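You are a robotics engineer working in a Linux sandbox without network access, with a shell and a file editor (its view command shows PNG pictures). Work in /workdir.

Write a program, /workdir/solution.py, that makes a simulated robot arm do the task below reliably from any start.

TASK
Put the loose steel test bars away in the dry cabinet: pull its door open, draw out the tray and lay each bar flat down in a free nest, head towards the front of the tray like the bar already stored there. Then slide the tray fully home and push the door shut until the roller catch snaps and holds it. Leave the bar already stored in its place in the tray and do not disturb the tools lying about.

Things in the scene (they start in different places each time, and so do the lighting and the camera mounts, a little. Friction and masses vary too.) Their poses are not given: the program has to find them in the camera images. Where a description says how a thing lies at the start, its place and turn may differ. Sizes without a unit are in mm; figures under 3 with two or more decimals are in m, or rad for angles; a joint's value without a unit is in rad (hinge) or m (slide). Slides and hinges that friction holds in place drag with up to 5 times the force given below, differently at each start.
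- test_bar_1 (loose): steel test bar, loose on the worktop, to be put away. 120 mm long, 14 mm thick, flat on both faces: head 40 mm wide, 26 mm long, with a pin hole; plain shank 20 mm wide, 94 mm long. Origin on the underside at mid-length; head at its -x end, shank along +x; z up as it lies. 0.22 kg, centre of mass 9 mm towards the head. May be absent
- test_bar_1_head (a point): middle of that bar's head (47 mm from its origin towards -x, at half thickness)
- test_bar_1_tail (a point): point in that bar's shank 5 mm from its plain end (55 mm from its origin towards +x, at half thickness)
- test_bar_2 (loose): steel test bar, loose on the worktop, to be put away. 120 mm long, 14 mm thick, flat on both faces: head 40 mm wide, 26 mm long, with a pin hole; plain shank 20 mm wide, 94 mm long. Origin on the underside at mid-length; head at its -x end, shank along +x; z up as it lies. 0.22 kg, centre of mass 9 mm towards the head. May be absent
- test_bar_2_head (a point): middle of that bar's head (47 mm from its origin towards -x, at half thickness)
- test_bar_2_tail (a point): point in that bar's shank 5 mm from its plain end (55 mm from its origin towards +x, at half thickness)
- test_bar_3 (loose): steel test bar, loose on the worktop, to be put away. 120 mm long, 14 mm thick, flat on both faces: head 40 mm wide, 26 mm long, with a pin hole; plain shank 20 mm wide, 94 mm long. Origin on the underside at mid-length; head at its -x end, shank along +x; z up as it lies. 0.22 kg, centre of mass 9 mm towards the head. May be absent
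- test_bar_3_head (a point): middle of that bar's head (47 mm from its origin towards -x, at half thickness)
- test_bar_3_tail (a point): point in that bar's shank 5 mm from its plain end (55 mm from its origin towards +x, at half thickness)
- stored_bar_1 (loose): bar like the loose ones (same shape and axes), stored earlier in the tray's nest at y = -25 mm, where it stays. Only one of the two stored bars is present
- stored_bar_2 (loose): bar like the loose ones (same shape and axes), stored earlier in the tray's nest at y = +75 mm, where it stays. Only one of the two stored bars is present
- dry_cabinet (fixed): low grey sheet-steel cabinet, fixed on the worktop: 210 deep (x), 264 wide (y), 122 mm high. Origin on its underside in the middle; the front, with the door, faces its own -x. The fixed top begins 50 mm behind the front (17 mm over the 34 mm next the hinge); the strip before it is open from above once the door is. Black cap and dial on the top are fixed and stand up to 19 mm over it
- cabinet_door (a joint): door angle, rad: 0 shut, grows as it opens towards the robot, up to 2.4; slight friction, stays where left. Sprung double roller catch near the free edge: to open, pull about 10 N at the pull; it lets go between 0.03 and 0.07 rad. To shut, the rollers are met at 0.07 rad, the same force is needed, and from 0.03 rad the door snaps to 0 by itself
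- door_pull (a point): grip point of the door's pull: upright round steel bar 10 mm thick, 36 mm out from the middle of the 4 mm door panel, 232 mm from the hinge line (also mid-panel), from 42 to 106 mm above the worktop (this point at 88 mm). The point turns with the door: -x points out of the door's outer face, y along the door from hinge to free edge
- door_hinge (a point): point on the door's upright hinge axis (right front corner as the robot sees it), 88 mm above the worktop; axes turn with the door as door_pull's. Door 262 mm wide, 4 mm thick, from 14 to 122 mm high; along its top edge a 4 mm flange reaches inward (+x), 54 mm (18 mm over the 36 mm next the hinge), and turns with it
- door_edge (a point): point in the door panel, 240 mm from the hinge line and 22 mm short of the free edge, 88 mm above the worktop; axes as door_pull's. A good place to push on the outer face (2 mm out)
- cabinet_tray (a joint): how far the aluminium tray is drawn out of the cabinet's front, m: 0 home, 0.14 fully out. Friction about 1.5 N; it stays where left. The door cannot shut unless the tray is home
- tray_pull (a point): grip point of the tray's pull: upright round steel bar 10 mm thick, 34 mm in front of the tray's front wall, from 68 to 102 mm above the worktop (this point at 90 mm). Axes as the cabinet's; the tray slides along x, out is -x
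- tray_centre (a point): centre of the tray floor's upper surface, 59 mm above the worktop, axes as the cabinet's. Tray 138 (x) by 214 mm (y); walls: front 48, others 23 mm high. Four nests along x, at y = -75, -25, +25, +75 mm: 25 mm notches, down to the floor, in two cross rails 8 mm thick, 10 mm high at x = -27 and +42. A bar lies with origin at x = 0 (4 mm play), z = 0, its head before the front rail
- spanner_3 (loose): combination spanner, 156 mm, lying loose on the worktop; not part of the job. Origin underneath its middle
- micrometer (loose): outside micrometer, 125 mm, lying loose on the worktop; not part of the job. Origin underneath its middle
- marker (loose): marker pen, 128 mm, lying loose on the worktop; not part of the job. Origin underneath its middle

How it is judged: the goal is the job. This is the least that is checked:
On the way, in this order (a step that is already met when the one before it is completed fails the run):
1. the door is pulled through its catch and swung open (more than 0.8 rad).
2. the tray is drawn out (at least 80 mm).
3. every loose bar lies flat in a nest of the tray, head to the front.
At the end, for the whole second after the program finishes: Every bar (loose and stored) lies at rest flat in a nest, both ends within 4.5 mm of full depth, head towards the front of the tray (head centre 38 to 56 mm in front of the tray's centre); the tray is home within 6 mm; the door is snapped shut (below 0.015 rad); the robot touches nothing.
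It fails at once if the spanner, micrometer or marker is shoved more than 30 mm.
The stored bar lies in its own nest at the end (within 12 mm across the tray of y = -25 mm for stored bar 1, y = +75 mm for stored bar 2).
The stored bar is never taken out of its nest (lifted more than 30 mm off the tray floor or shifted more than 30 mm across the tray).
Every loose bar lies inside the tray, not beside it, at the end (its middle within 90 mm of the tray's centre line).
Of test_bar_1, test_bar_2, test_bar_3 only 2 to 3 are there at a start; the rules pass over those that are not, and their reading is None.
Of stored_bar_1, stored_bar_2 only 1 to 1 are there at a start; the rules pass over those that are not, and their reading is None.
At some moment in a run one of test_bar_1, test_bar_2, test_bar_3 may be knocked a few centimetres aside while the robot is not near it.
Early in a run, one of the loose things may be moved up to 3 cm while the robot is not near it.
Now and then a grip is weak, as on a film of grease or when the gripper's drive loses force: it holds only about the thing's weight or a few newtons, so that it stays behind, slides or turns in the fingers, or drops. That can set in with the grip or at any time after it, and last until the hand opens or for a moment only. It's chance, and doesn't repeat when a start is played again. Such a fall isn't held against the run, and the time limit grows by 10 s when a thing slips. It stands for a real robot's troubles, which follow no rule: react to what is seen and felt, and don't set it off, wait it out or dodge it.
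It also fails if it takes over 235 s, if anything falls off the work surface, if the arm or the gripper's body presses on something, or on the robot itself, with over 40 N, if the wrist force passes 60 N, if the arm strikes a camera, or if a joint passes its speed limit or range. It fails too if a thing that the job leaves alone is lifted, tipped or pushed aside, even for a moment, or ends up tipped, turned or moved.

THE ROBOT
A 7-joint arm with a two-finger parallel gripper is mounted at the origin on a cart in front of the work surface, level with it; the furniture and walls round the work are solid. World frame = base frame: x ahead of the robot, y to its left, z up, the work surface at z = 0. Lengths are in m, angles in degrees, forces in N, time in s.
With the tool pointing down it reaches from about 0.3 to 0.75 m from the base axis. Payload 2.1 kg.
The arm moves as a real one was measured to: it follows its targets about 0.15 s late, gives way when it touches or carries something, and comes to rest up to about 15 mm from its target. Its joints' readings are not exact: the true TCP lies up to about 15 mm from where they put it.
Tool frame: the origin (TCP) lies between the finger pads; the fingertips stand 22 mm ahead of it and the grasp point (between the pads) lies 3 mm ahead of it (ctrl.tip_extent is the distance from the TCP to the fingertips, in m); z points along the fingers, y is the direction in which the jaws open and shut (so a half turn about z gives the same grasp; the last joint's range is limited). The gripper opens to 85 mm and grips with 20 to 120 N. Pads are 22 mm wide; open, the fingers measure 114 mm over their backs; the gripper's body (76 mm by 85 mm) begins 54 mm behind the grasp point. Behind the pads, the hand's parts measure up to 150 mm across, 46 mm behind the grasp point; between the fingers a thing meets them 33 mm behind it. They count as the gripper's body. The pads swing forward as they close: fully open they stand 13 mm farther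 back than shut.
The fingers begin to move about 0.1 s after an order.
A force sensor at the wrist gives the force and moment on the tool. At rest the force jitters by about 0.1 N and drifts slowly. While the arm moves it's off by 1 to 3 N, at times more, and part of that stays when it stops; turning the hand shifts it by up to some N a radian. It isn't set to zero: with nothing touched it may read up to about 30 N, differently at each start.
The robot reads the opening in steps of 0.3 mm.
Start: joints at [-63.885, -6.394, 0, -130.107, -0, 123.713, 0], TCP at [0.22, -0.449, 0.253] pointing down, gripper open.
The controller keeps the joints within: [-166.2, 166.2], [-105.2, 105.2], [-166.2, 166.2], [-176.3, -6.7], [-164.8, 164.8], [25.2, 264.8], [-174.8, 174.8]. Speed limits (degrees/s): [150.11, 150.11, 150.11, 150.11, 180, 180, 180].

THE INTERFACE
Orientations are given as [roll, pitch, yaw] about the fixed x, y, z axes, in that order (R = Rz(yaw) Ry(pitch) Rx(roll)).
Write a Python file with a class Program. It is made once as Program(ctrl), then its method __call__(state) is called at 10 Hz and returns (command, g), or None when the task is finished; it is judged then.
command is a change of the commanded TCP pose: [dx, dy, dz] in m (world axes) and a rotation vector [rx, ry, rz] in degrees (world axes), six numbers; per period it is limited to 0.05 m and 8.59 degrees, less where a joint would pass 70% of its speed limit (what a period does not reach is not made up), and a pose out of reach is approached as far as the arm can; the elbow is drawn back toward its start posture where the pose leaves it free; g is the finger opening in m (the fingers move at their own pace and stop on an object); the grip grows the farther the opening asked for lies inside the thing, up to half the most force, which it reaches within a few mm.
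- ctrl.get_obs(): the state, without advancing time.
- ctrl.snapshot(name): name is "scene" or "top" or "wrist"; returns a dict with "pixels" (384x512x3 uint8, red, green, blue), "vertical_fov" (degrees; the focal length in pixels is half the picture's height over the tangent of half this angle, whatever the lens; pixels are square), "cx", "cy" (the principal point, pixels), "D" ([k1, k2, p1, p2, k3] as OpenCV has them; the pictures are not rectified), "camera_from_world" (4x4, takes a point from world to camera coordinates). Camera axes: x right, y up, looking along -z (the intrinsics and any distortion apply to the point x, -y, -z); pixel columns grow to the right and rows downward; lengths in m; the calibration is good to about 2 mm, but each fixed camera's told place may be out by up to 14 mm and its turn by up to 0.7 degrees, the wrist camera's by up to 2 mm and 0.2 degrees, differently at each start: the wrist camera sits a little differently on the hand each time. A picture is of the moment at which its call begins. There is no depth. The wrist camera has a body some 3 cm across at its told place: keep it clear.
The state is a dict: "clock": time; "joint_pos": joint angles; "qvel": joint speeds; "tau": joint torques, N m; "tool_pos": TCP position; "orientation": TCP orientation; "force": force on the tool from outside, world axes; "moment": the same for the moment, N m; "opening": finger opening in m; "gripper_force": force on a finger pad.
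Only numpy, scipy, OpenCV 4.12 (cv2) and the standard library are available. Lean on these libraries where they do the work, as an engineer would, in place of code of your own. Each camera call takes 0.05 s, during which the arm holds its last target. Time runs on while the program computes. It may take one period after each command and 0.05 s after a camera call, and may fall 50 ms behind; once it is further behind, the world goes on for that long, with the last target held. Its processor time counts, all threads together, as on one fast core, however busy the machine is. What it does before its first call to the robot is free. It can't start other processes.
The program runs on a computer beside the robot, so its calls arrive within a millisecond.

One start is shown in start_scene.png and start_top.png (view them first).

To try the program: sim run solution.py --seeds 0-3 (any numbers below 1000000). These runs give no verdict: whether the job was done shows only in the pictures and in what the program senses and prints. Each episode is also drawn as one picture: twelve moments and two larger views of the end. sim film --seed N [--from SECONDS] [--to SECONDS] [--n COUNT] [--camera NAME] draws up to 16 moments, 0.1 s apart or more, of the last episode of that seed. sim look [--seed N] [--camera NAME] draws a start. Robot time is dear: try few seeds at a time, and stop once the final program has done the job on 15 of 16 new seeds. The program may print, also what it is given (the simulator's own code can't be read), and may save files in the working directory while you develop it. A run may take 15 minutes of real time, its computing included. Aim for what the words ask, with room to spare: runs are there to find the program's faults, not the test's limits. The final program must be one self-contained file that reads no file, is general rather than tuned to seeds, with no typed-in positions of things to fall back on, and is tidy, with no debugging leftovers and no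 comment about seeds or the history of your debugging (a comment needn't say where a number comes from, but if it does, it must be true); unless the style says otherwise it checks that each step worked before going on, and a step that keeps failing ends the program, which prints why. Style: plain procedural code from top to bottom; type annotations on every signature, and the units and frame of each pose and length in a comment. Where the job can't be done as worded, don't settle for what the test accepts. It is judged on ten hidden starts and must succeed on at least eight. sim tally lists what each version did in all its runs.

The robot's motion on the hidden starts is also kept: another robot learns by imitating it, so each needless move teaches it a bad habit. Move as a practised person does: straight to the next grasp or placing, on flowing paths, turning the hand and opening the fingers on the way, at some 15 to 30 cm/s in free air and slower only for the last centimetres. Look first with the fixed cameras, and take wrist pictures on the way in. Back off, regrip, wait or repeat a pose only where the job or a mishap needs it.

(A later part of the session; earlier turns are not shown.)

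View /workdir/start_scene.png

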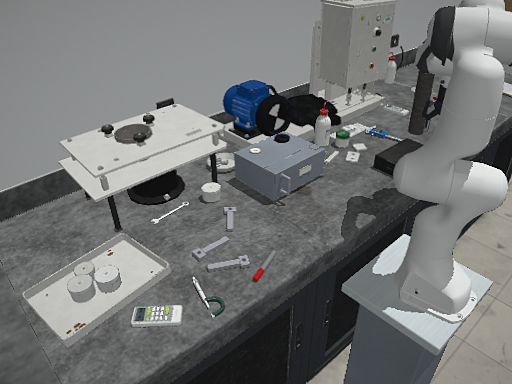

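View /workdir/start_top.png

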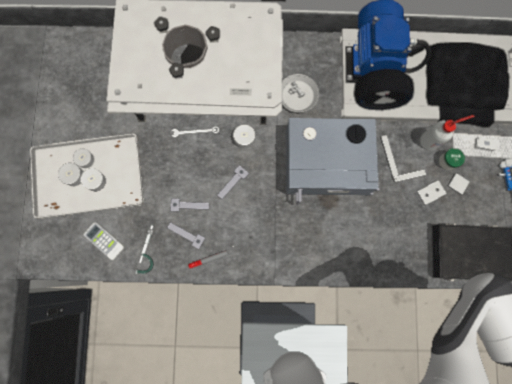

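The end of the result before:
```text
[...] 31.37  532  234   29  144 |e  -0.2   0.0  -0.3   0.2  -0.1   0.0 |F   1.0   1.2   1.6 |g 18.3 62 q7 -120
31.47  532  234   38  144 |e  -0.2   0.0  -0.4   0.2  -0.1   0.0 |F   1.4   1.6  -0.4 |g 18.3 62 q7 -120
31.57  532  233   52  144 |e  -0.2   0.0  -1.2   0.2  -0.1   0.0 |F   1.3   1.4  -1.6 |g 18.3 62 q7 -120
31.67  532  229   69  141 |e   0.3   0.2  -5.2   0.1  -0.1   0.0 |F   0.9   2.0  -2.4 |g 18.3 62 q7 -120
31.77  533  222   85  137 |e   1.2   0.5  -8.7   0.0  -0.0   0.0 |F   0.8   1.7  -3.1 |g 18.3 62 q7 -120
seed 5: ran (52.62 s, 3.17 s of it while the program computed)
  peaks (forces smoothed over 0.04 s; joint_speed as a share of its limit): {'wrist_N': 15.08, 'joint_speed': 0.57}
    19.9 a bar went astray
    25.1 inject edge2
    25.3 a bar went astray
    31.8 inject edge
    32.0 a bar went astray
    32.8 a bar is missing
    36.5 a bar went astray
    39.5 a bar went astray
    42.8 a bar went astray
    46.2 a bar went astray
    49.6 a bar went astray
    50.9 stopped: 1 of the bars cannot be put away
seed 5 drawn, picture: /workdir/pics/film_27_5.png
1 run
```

```bash
cd /workdir/dev && python3 show.py 5 l 17.6 20.4;python3 show.py 5 f 31 38; python3 show.py 5 a 17.5 38
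```

View /workdir/m.png

```text
17.66  542  296   95 -124 |e   1.0   2.0 -10.2  -0.0  -0.0   0.4 |F   0.1  -0.6  -4.1 |g 18.6 59 q7 169
17.76  542  287  104 -121 |e   2.4   4.9  -7.9   0.2  -0.0   0.7 |F   1.3   1.5  -4.5 |g 18.6 59 q7 166
17.91  542  287  110 -121 |e   3.1   6.4  -3.9   0.4  -0.1  -0.8 |F   1.4  -1.4  -1.5 |g 18.6 59 q7 158
18.01  542  296  113 -124 |e   2.3   1.0  -0.5   0.5  -0.2  -0.1 |F   0.8  -0.6  -1.7 |g 18.6 59 q7 154
18.11  542  310  113 -131 |e   1.9   0.2  -2.9   0.3  -0.3  -1.5 |F   1.0  -1.2  -2.3 |g 18.6 59 q7 151
18.21  542  321  111 -135 |e   2.3  -1.9  -4.1   0.1  -0.2  -1.7 |F   0.1  -2.0  -2.0 |g 18.6 59 q7 152
18.31  542  326  107 -137 |e   1.5  -4.4  -3.4  -0.1  -0.1  -1.3 |F  -0.1  -1.2  -2.8 |g 18.6 59 q7 156
18.41  542  327  101 -138 |e  -0.6  -4.1  -0.7  -0.2   0.0   0.2 |F   1.0  -0.3  -1.2 |g 18.6 59 q7 161
18.51  542  327   93 -138 |e  -2.4  -0.2   0.6  -0.1   0.2   0.9 |F   2.0  -0.7  -2.4 |g 18.6 59 q7 166
18.61  542  327   85 -138 |e  -4.0   1.1   0.2   0.1  -0.1   1.1 |F   0.9   0.7  -1.8 |g 18.6 59 q7 168
18.71  542  327   77 -138 |e  -3.6   0.5  -0.2   0.2  -0.2   0.9 |F   1.5   0.5  -2.5 |g 18.6 59 q7 169
18.81  542  327   69 -138 |e  -1.7  -1.2   0.0   0.2  -0.2   0.6 |F   1.6  -0.4  -2.2 |g 18.6 59 q7 169
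18.91  542  327   61 -138 |e  -0.9  -1.7  -0.2   0.0  -0.2   0.2 |F   0.8  -0.2  -2.2 |g 18.6 59 q7 169
19.01  542  327   53 -138 |e  -1.0  -1.1  -0.5  -0.2  -0.1  -0.0 |F   0.8   0.0  -2.7 |g 18.6 59 q7 169
19.11  542  327   45 -138 |e  -1.0  -0.9  -0.6  -0.2  -0.1  -0.0 |F   1.3  -0.4  -3.0 |g 18.6 59 q7 169
19.21  542  327   37 -138 |e  -1.1  -0.8  -0.5  -0.2  -0.0  -0.0 |F   1.3  -0.6  -2.6 |g 18.6 59 q7 169
19.31  542  327   31 -138 |e  -1.0  -0.8  -0.3  -0.2  -0.0  -0.0 |F   1.5  -0.6  -2.4 |g 18.6 59 q7 169
19.41  542  327   27 -138 |e  -0.7  -0.5  -0.1  -0.1  -0.0  -0.0 |F   0.9  -0.5  -1.9 |g 18.6 59 q7 169
19.51  542  327   25 -138 |e  -0.5  -0.2  -0.1  -0.1  -0.0   0.0 |F   0.9  -0.4  -3.2 |g 18.6 59 q7 169
19.61  542  327   29 -138 |e  -0.4   0.1  -1.0  -0.1  -0.0   0.0 |F   1.3   0.0  -3.0 |g 18.6 59 q7 169
19.71  542  327   29 -138 |e  -0.7  -0.0  -1.7  -0.1  -0.1   0.0 |F   1.5   0.3  -3.3 |g 18.6 59 q7 169
19.81  542  327   29 -138 |e  -0.5   0.0  -1.1  -0.1  -0.1   0.0 |F   1.3  -0.3  -0.2 |g 31.9 0 q7 169
19.91  542  327   34 -138 |e   1.1   0.7  -2.2   0.0   0.1  -0.0 |F   1.5  -0.5  -0.1 |g 38.0 0 q7 169
20.01  542  327   44 -138 |e   2.0   1.2  -0.9   0.0   0.3  -0.0 |F   1.1  -0.8  -0.0 |g 38.0 0 q7 169
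20.11  542  327   59 -138 |e   2.4   1.5  -0.7   0.1   0.4  -0.0 |F   0.7  -0.8  -0.3 |g 38.0 0 q7 169
20.21  542  327   79 -138 |e   2.7   1.5  -2.4   0.1   0.4  -0.0 |F   1.1  -0.7  -1.2 |g 38.0 0 q7 169
20.31  542  327   99 -138 |e   2.9   1.4  -3.6   0.1   0.2  -0.0 |F   0.8   0.1  -1.5 |g 38.0 0 q7 169
23 31.9 tray        536.0   -9.6   59.2    0.0   -0.0   -5.1 | d  -0.5  -1.1   0.2 q 0.51 s 0.48 43ms
23 31.9 bar_anywhe    7.3    0.6  -25.9   -0.0    0.0    0.2 | d   0.2  -0.3   0.6 q 0.67 s 0.58 27ms
24 32.8 tray        536.7   -8.1   60.6   -0.0    0.1   -5.0 | d  -0.2   0.7   1.6 q 0.79 s 1.00 39ms
24 32.8 bar_anywhe  524.9  -82.4   59.2   -0.0    0.2   -4.5 | d  -4.2   0.6  -0.0 q 0.24 s 1.00 28ms
24 32.8 bar_anywhe  525.4  -31.8   59.6    0.0   -0.2   -4.9 | d  -8.1   1.4   0.4 q 0.15 s 1.00 27ms
24 32.8 bar_anywhe  541.9   68.5   60.0    0.0   -0.1   -5.0 | d  -0.3   2.1   0.8 q 0.50 s 1.00 28ms
24 32.8 bar_anywhe  541.4   14.6   59.4   -0.1    0.3   -4.4 | d   3.5  -2.0   0.2 q 0.86 s 1.00 27ms
26 33.4 tray        537.0   -8.2   60.6   -0.0    0.1   -5.0 | d  -0.1   0.6   1.6 q 0.79 s 1.00 44ms
26 33.4 bar_anywhe  529.5  -82.8   59.2   -0.0    0.3   -4.4 | d   0.3   0.2   0.0 q 0.22 s 1.00 32ms
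26 33.4 bar_anywhe  530.0  -31.3   59.1    0.0   -0.0   -4.7 | d  -3.6   1.9  -0.1 q 0.16 s 1.00 31ms
26 33.4 bar_anywhe  543.0   68.6   59.0    0.0    0.1   -5.0 | d   0.7   2.2  -0.2 q 0.48 s 1.00 27ms
26 33.4 bar         548.1  100.4    0.0   -0.0   -0.0    2.2 | d  -3.1  -0.8   0.0 q 0.31 s 1.00 27ms
26 33.4 bar         602.1  -89.7    0.0   -0.0   -0.0   85.6 | d  -1.0   1.1   0.0 q 0.39 s 1.00 31ms
26 33.4 bar         603.4  101.7    0.0    0.0    0.0  179.7 | d   0.2   0.5   0.0 q 0.31 s 1.00 31ms
26 33.4 bar         470.8  -60.4   -0.0   -0.0    0.0   85.1 | d  -4.3   2.4  -0.0 q 0.33 s 1.00 27ms
26 33.4 bar_anywhe  578.2   89.0   56.9   -0.4   -2.9  178.1 | d  -4.9 -14.7 -12.1 q 0.43 s 1.00 40ms
26 33.4 bar_anywhe  619.9  -64.8   59.3   -1.9    0.5   84.4 | d   7.8   6.7  -9.7 q 0.58 s 1.00 40ms
26 33.4 bar_anywhe  562.7 -116.3   56.7    0.6    3.6  188.8 | d  -4.6   7.5 -12.3 q 0.28 s 1.00 39ms
26 33.4 bar_anywhe  516.5 -111.4   51.6   -0.1    0.9   -5.0 | d  -2.6  12.2 -17.4 q 0.49 s 1.00 40ms
26 33.4 bar_anywhe  535.0 -118.7   52.4   -0.6   -3.5    9.0 | d -11.7  11.3 -16.6 q 0.24 s 1.00 39ms
26 33.4 bar_anywhe  587.3 -110.5   62.8    0.0    1.0   52.2 | d  -1.4  -0.9  -6.2 q 0.26 s 1.00 39ms
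26 33.4 bar_anywhe  549.9   79.5   73.0    1.8    0.1    1.0 | d   0.7  -3.1   4.0 q 0.84 s 1.00 40ms
26 33.4 bar_anywhe  526.4  -92.0   74.8    0.6    0.8  175.1 | d   0.5   0.1   5.8 q 0.47 s 1.00 40ms
26 33.4 bar_anywhe  578.0   83.5   58.4    0.5   -3.1  181.9 | d -11.3   0.4 -10.6 q 0.58 s 1.00 39ms
26 33.4 bar_anywhe  540.0   81.6   63.4    0.6   -0.1    1.0 | d  14.7  -3.1  -5.6 q 0.57 s 1.00 40ms
26 33.4 bar_anywhe  582.2  -10.9   76.0   -0.5    2.6  267.6 | d   1.1   1.6   7.0 q 0.40 s 1.00 40ms
26 33.4 bar_anywhe  481.6  -35.0   71.7    0.6   -0.0  263.9 | d  -9.8  -6.1   2.7 q 0.38 s 1.00 39ms
27 34.0 bar_anywhe  550.0   79.4   73.5    2.2   -0.2    0.9 | d   0.1  -0.1   0.5 q 0.72 s 1.00 36ms
28 34.7 bar_anywhe  550.0   78.1   74.8    1.6    0.2    0.9 | d   0.0  -1.3   1.4 q 0.80 s 0.91 27ms
29 35.0 bar_anywhe  550.5   78.4   74.2    1.8    0.0    0.9 | d   0.3  -0.3  -0.5 q 0.78 s 1.00 27ms
30 37.3 tray        538.7   -8.3   60.4   -0.1    0.1   -5.0 | d   1.1   0.1   1.4 q 0.80 s 1.00 47ms
30 37.3 bar_anywhe  526.9  -82.2   59.3   -0.0    0.2   -4.5 | d  -4.0   0.7   0.1 q 0.23 s 1.00 32ms
30 37.3 bar_anywhe  527.8  -31.1   59.4    0.0   -0.2   -4.8 | d  -7.5   2.0   0.2 q 0.16 s 1.00 32ms
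30 37.3 bar_anywhe  543.7   68.5   59.7    0.0   -0.0   -5.0 | d  -0.2   2.0   0.5 q 0.48 s 1.00 31ms
30 37.3 bar         549.5   99.9    0.0   -0.0   -0.0    1.3 | d  -2.4   0.2   0.0 q 0.38 s 1.00 31ms
30 37.3 bar         607.7  100.5    0.0    0.0    0.0  179.9 | d   3.8   0.8   0.0 q 0.33 s 1.00 19ms
30 37.3 bar         608.3  -58.6    0.0   -0.0    0.0   85.2 | d   4.4  -2.3   0.0 q 0.39 s 1.00 19ms
30 37.3 bar         610.0  -38.3    0.0    0.0    0.0  265.5 | d   2.0  -6.0   0.0 q 0.39 s 1.00 20ms
30 37.3 bar_anywhe  579.3  108.5   74.4   -1.1   -1.1  178.6 | d  -5.4   4.4   5.4 q 0.30 s 1.00 27ms
30 37.3 bar_anywhe  567.9 -133.7   65.4    0.1   -0.7  202.9 | d  -4.6  -2.0  -3.6 q 0.24 s 1.00 24ms
30 37.3 bar_anywhe  590.1 -110.5   66.6   -0.1   -1.3   49.3 | d  -0.3  -1.3  -2.4 q 0.23 s 1.00 27ms
30 37.3 bar_anywhe  516.8 -110.9   53.6   -0.2    0.8   -5.2 | d  -4.2  12.3 -15.4 q 0.47 s 1.00 27ms
30 37.3 bar_anywhe  542.9   14.5   60.8    0.1    2.0   -4.3 | d  -2.1  -0.7  -8.2 q 0.85 s 1.00 24ms
30 37.3 bar_anywhe  583.5   81.4   69.1   -2.4    0.0  181.3 | d  -1.7  17.5   0.1 q 0.49 s 1.00 28ms
30 37.3 bar_anywhe  549.8   81.5   70.9   -0.1   -0.8    2.7 | d  -1.0  -1.5   1.9 q 0.68 s 1.00 43ms
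30 37.3 bar_anywhe  527.4  -90.5   74.1   -0.9    0.1  175.5 | d  -0.4   1.2   5.1 q 0.46 s 1.00 43ms
30 37.3 bar_anywhe  578.6   83.4   59.6   -1.1   -1.2  181.4 | d -12.3  -0.1  -9.4 q 0.61 s 1.00 39ms
30 37.3 bar_anywhe  584.4  -34.5   67.6   -0.4    5.7  268.6 | d   4.7  13.5  -1.4 q 0.48 s 1.00 43ms
30 37.3 bar_anywhe  485.9  -35.4   77.5    0.4   -2.3  265.7 | d  -7.1  -6.8   8.5 q 0.39 s 1.00 44ms
30 37.3 bar_anywhe  585.8  -32.6   66.8    0.9   -3.8  263.2 | d  -3.5  -3.8  -2.2 q 0.55 s 1.00 43ms
31 37.9 bar_anywhe  549.9   80.4   71.4    0.5   -0.7    1.0 | d   0.1  -1.1   0.4 q 0.79 s 1.00 39ms
errors [ 0.    0.08  0.94 -0.17  1.3  -0.33  0.48] [ 0.0003 -0.0008  0.0004  0.0014 -0.      0.    ]
```

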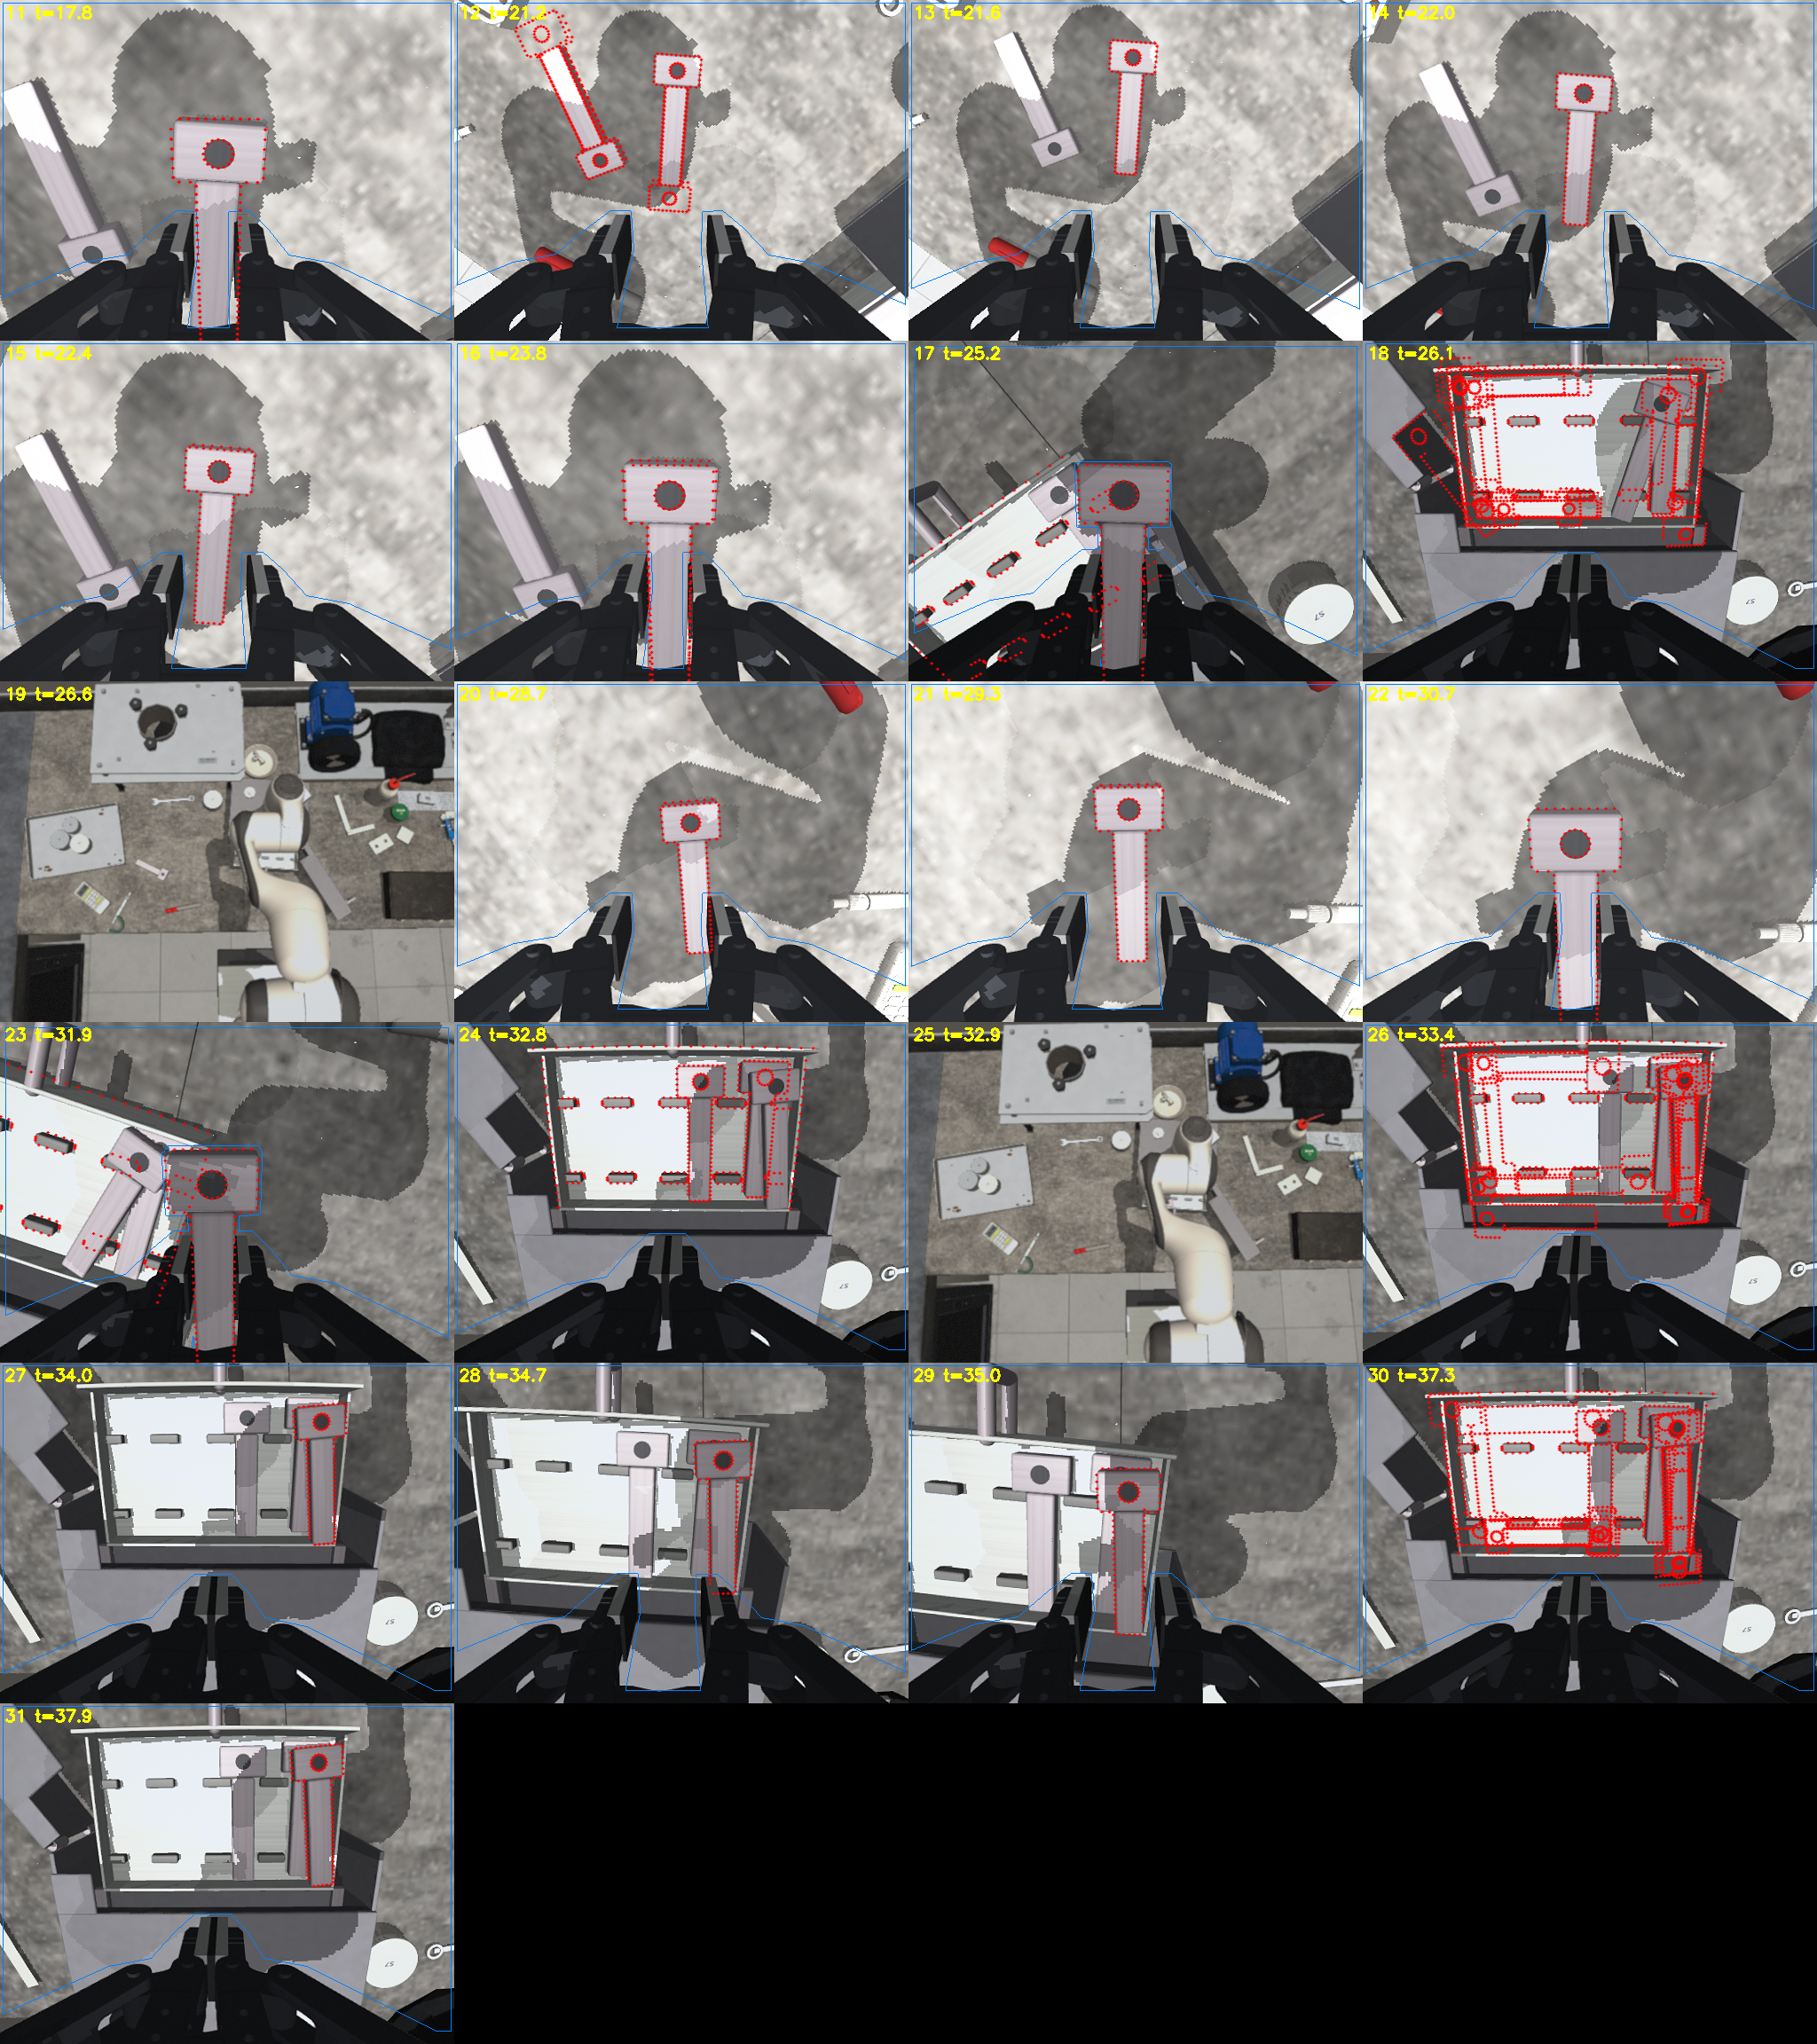

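```bash
cd /workdir/dev && python3 show.py 5 f 16 18;python3 show.py 5 f 23.7 26.2; python3 show.py 5 l 35 36.6;python3 show.py 5 l 16.3 17.6; python3 show.py 5 p 11 18
```

View /workdir/m.png

```text
10 16.2 bar         538.6  323.7   -2.2    0.0   -0.1  215.4 | d  -0.6  -0.6  -2.2 q 0.76 s 1.00 28ms
11 17.8 bar_anywhe    3.2    3.1  -25.1   -0.0   -0.0   -0.3 | d  -0.4   3.1  -0.4 q 0.34 s 0.68 19ms
11 17.8 bar_anywhe    3.1    3.1  -25.1   -0.0    0.1   -0.3 | d  -0.5   3.1  -0.5 q 0.33 s 0.67 19ms
errors [ 0.    0.08  0.94 -0.17  1.3  -0.33  0.48] [ 0.0003 -0.0008  0.0004  0.0014 -0.      0.    ]
16 23.8 bar_anywhe    3.6    1.7  -25.6   -0.0   -0.0   -0.3 | d  -0.6   1.7  -0.2 q 0.42 s 0.62 31ms
16 23.8 bar_anywhe    6.5    1.3  -24.8   -0.0   -7.5   -0.3 | d   2.4   1.3   0.6 q 0.54 s 0.57 40ms
17 25.2 tray        537.6   -8.9   59.1   -0.0   -0.0   -5.1 | d  -0.5  -0.4   0.1 q 0.82 s 0.44 35ms
17 25.2 bar_anywhe    6.0    1.1  -24.1   -0.0   -7.5   -0.4 | d  -0.5  -0.1   0.7 q 0.55 s 0.57 24ms
18 26.1 tray        536.3   -8.0   60.7   -0.1    0.1   -5.1 | d  -1.7   0.5   1.7 q 0.77 s 1.00 60ms
18 26.1 bar_anywhe  528.4  -82.5   59.0   -0.0    0.3   -4.5 | d  -0.0   0.3  -0.2 q 0.24 s 1.00 31ms
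18 26.1 bar_anywhe  528.7  -33.3   59.4    0.0   -0.1   -4.9 | d  -4.2  -0.4   0.2 q 0.16 s 1.00 32ms
18 26.1 bar_anywhe  541.3   68.1   59.7    0.1   -0.1   -4.8 | d  -0.3   1.4   0.5 q 0.53 s 1.00 32ms
18 26.1 bar_anywhe  533.2   17.2   59.0    0.0   -0.0   -5.2 | d  -4.1   0.4  -0.2 q 0.26 s 1.00 32ms
18 26.1 bar         603.1  -76.4    0.0    0.0   -0.0  265.2 | d   3.0  -2.4   0.0 q 0.40 s 1.00 36ms
18 26.1 bar         470.7  -65.2    0.0   -0.0    0.0   85.6 | d  -5.5  -3.2   0.0 q 0.35 s 1.00 32ms
18 26.1 bar         469.3  -79.4   -0.0   -0.0   -0.0   85.2 | d  -2.9   2.6  -0.0 q 0.42 s 1.00 31ms
18 26.1 bar         604.8  -57.1    0.0   -0.0   -0.0   84.9 | d  -3.4  -3.1   0.0 q 0.40 s 1.00 31ms
18 26.1 bar_anywhe  566.2 -113.7   53.8    0.6    2.6  189.4 | d  -4.3  10.1 -15.2 q 0.29 s 1.00 43ms
18 26.1 bar_anywhe  582.5   92.0   49.4   -1.7   -4.1  178.2 | d  -0.1 -12.1 -19.6 q 0.47 s 1.00 39ms
18 26.1 bar_anywhe  548.6 -124.7   67.5    0.1    2.7   26.3 | d  -1.3   5.2  -1.5 q 0.31 s 1.00 44ms
18 26.1 bar_anywhe  587.0 -108.1   66.7   -0.1    1.5   51.5 | d  -0.8   1.1  -2.3 q 0.24 s 1.00 51ms
18 26.1 bar_anywhe  516.8 -110.9   53.5   -0.4   -0.3   -4.8 | d  -1.5  12.3 -15.5 q 0.46 s 1.00 43ms
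18 26.1 bar_anywhe  593.9 -109.7   53.3   -0.2    0.5   24.9 | d -13.2   9.2 -15.7 q 0.28 s 1.00 39ms
18 26.1 bar_anywhe  529.8  -88.8   82.4    0.2    1.8  175.4 | d   4.7   2.9  13.4 q 0.45 s 1.00 43ms
18 26.1 bar_anywhe  528.7   89.9   70.5    0.9    1.2   -4.7 | d   8.3   8.5   1.5 q 0.46 s 1.00 39ms
18 26.1 bar_anywhe  578.1  -53.9   73.4    0.8    3.5   82.2 | d  -3.1  -5.5   4.4 q 0.51 s 1.00 40ms
18 26.1 bar_anywhe  536.7   75.0   82.9    0.7    0.7  174.3 | d  -3.3  -0.7  13.9 q 0.49 s 1.00 39ms
18 26.1 bar_anywhe  473.8  -52.9   72.8   -0.3    1.0   85.0 | d  -6.3   2.6   3.8 q 0.36 s 1.00 36ms
18 26.1 bar_anywhe  479.3  -37.6   73.6   -1.2    0.6   88.8 | d  -7.0  -5.6   4.6 q 0.29 s 1.00 40ms
errors [ 0.    0.08  0.94 -0.17  1.3  -0.33  0.48] [ 0.0003 -0.0008  0.0004  0.0014 -0.      0.    ]
35.03  546   79  125    1 |e  -1.6  -2.1   5.4   0.1  -0.2   0.2 |F  -0.8   0.3   0.4 |g 31.9 0 q7 6
35.18  546   78  115    1 |e  -1.1  -1.4   5.5   0.1  -0.2   0.4 |F  -0.6  -0.2  -1.1 |g 31.9 0 q7 6
35.28  546   78  107    1 |e   0.1  -1.3   1.2   0.0  -0.2   0.4 |F  -0.4  -1.3  -0.3 |g 31.9 0 q7 6
35.38  546   78  103    1 |e   0.9  -1.1   2.4  -0.1  -0.1   0.4 |F  -1.0   0.0   0.5 |g 31.9 0 q7 6
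35.48  546   78  100    1 |e   1.2  -1.1   1.8  -0.1  -0.0   0.4 |F   0.6  -1.1  -0.4 |g 31.9 0 q7 6
35.58  546   78  100    1 |e   1.3  -0.8   0.1  -0.2   0.0   0.4 |F  -1.1  -1.1  -0.1 |g 31.9 0 q7 6
35.68  546   78  100    1 |e   2.3  -0.6   2.7  -0.1  -0.1   0.4 |F  -0.1  -1.1   0.7 |g 31.9 0 q7 6
35.78  546   78  100    1 |e   2.2  -0.6   4.5  -0.1  -0.1   0.4 |F  -2.3  -1.7   7.2 |g 31.9 4 q7 6
35.88  546   78  100    1 |e   2.3  -0.4   5.9  -0.2  -0.2   0.5 |F  -3.9   1.1  10.6 |g 19.0 22 q7 6
35.98  546   78  104    1 |e   2.4  -1.8   6.2  -0.1  -0.2   0.3 |F  -1.6  -2.4   7.5 |g 17.3 60 q7 6
36.08  546   78  113    1 |e   2.4  -1.6   6.2  -0.1  -0.2   0.3 |F  -0.9  -1.9   5.9 |g 17.3 60 q7 6
36.18  546   78  127    1 |e   1.8  -1.2   4.9  -0.1  -0.2   0.3 |F  -0.3  -1.4   1.9 |g 19.3 20 q7 6
36.28  546   75  144    1 |e   1.3  -0.5  -0.5  -0.1  -0.1   0.3 |F  -0.1  -2.3  -1.1 |g 19.3 16 q7 6
36.38  545   64  157    0 |e   0.1  -0.2  -7.8  -0.1   0.1   0.3 |F  -0.4  -2.7  -2.6 |g 19.3 12 q7 6
36.48  546   51  169   -0 |e   0.1   0.1 -11.5  -0.1   0.2   0.3 |F   0.0  -0.1  -1.9 |g 9.5 0 q7 6
36.58  549   36  179   -1 |e   0.7   1.9  -9.9   0.0  -0.0   0.1 |F  -0.8   0.1   1.0 |g 0.0 0 q7 6
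16.36  543  327   41 -138 |e   0.1  -0.9   4.5   0.3  -0.3   0.5 |F   0.9  -0.4   0.4 |g 38.0 0 q7 171
16.46  542  327   34 -138 |e   0.0  -0.5   1.0   0.1  -0.3   0.2 |F   2.2  -0.2   0.2 |g 38.0 0 q7 171
16.56  542  327   29 -138 |e  -0.1  -0.5   1.9  -0.1  -0.2   0.1 |F   1.4  -0.9  -0.8 |g 38.0 0 q7 171
16.66  542  327   26 -138 |e  -0.3  -1.0   0.5  -0.0  -0.2   0.1 |F   0.7  -0.7  -0.2 |g 38.0 0 q7 171
16.76  542  327   25 -138 |e  -0.7  -1.2  -1.4   0.1  -0.2   0.1 |F   0.3  -0.8   0.2 |g 38.0 0 q7 171
16.86  542  327   25 -138 |e  -1.1  -0.9  -2.5   0.2  -0.2   0.2 |F   0.9  -0.6  -0.4 |g 38.0 0 q7 171
16.96  542  327   25 -138 |e  -1.7  -0.6  -1.8   0.1  -0.2   0.1 |F   0.9  -0.5  -0.3 |g 38.0 0 q7 171
17.06  542  327   25 -138 |e  -1.6  -0.5  -0.9  -0.0  -0.2  -0.0 |F   1.1  -0.5   0.1 |g 24.7 0 q7 171
17.16  542  327   29 -138 |e  -1.0  -0.1  -0.4  -0.0  -0.1  -0.1 |F   0.9  -0.9  -2.2 |g 18.6 59 q7 171
17.26  542  327   38 -138 |e  -1.1  -0.2  -0.5  -0.0  -0.1  -0.1 |F   1.1  -0.5   0.2 |g 18.6 59 q7 171
17.36  542  326   52 -137 |e  -1.1  -0.1  -1.4  -0.1  -0.1  -0.2 |F   1.2  -0.4  -1.6 |g 18.6 59 q7 171
17.46  542  321   68 -135 |e  -1.0   0.2  -5.8  -0.2  -0.0  -0.3 |F   0.9  -0.5  -3.6 |g 18.6 59 q7 171
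17.56  542  310   82 -131 |e  -0.5   0.5  -9.7  -0.2  -0.0  -0.3 |F   0.5  -0.9  -3.3 |g 18.6 59 q7 170
```

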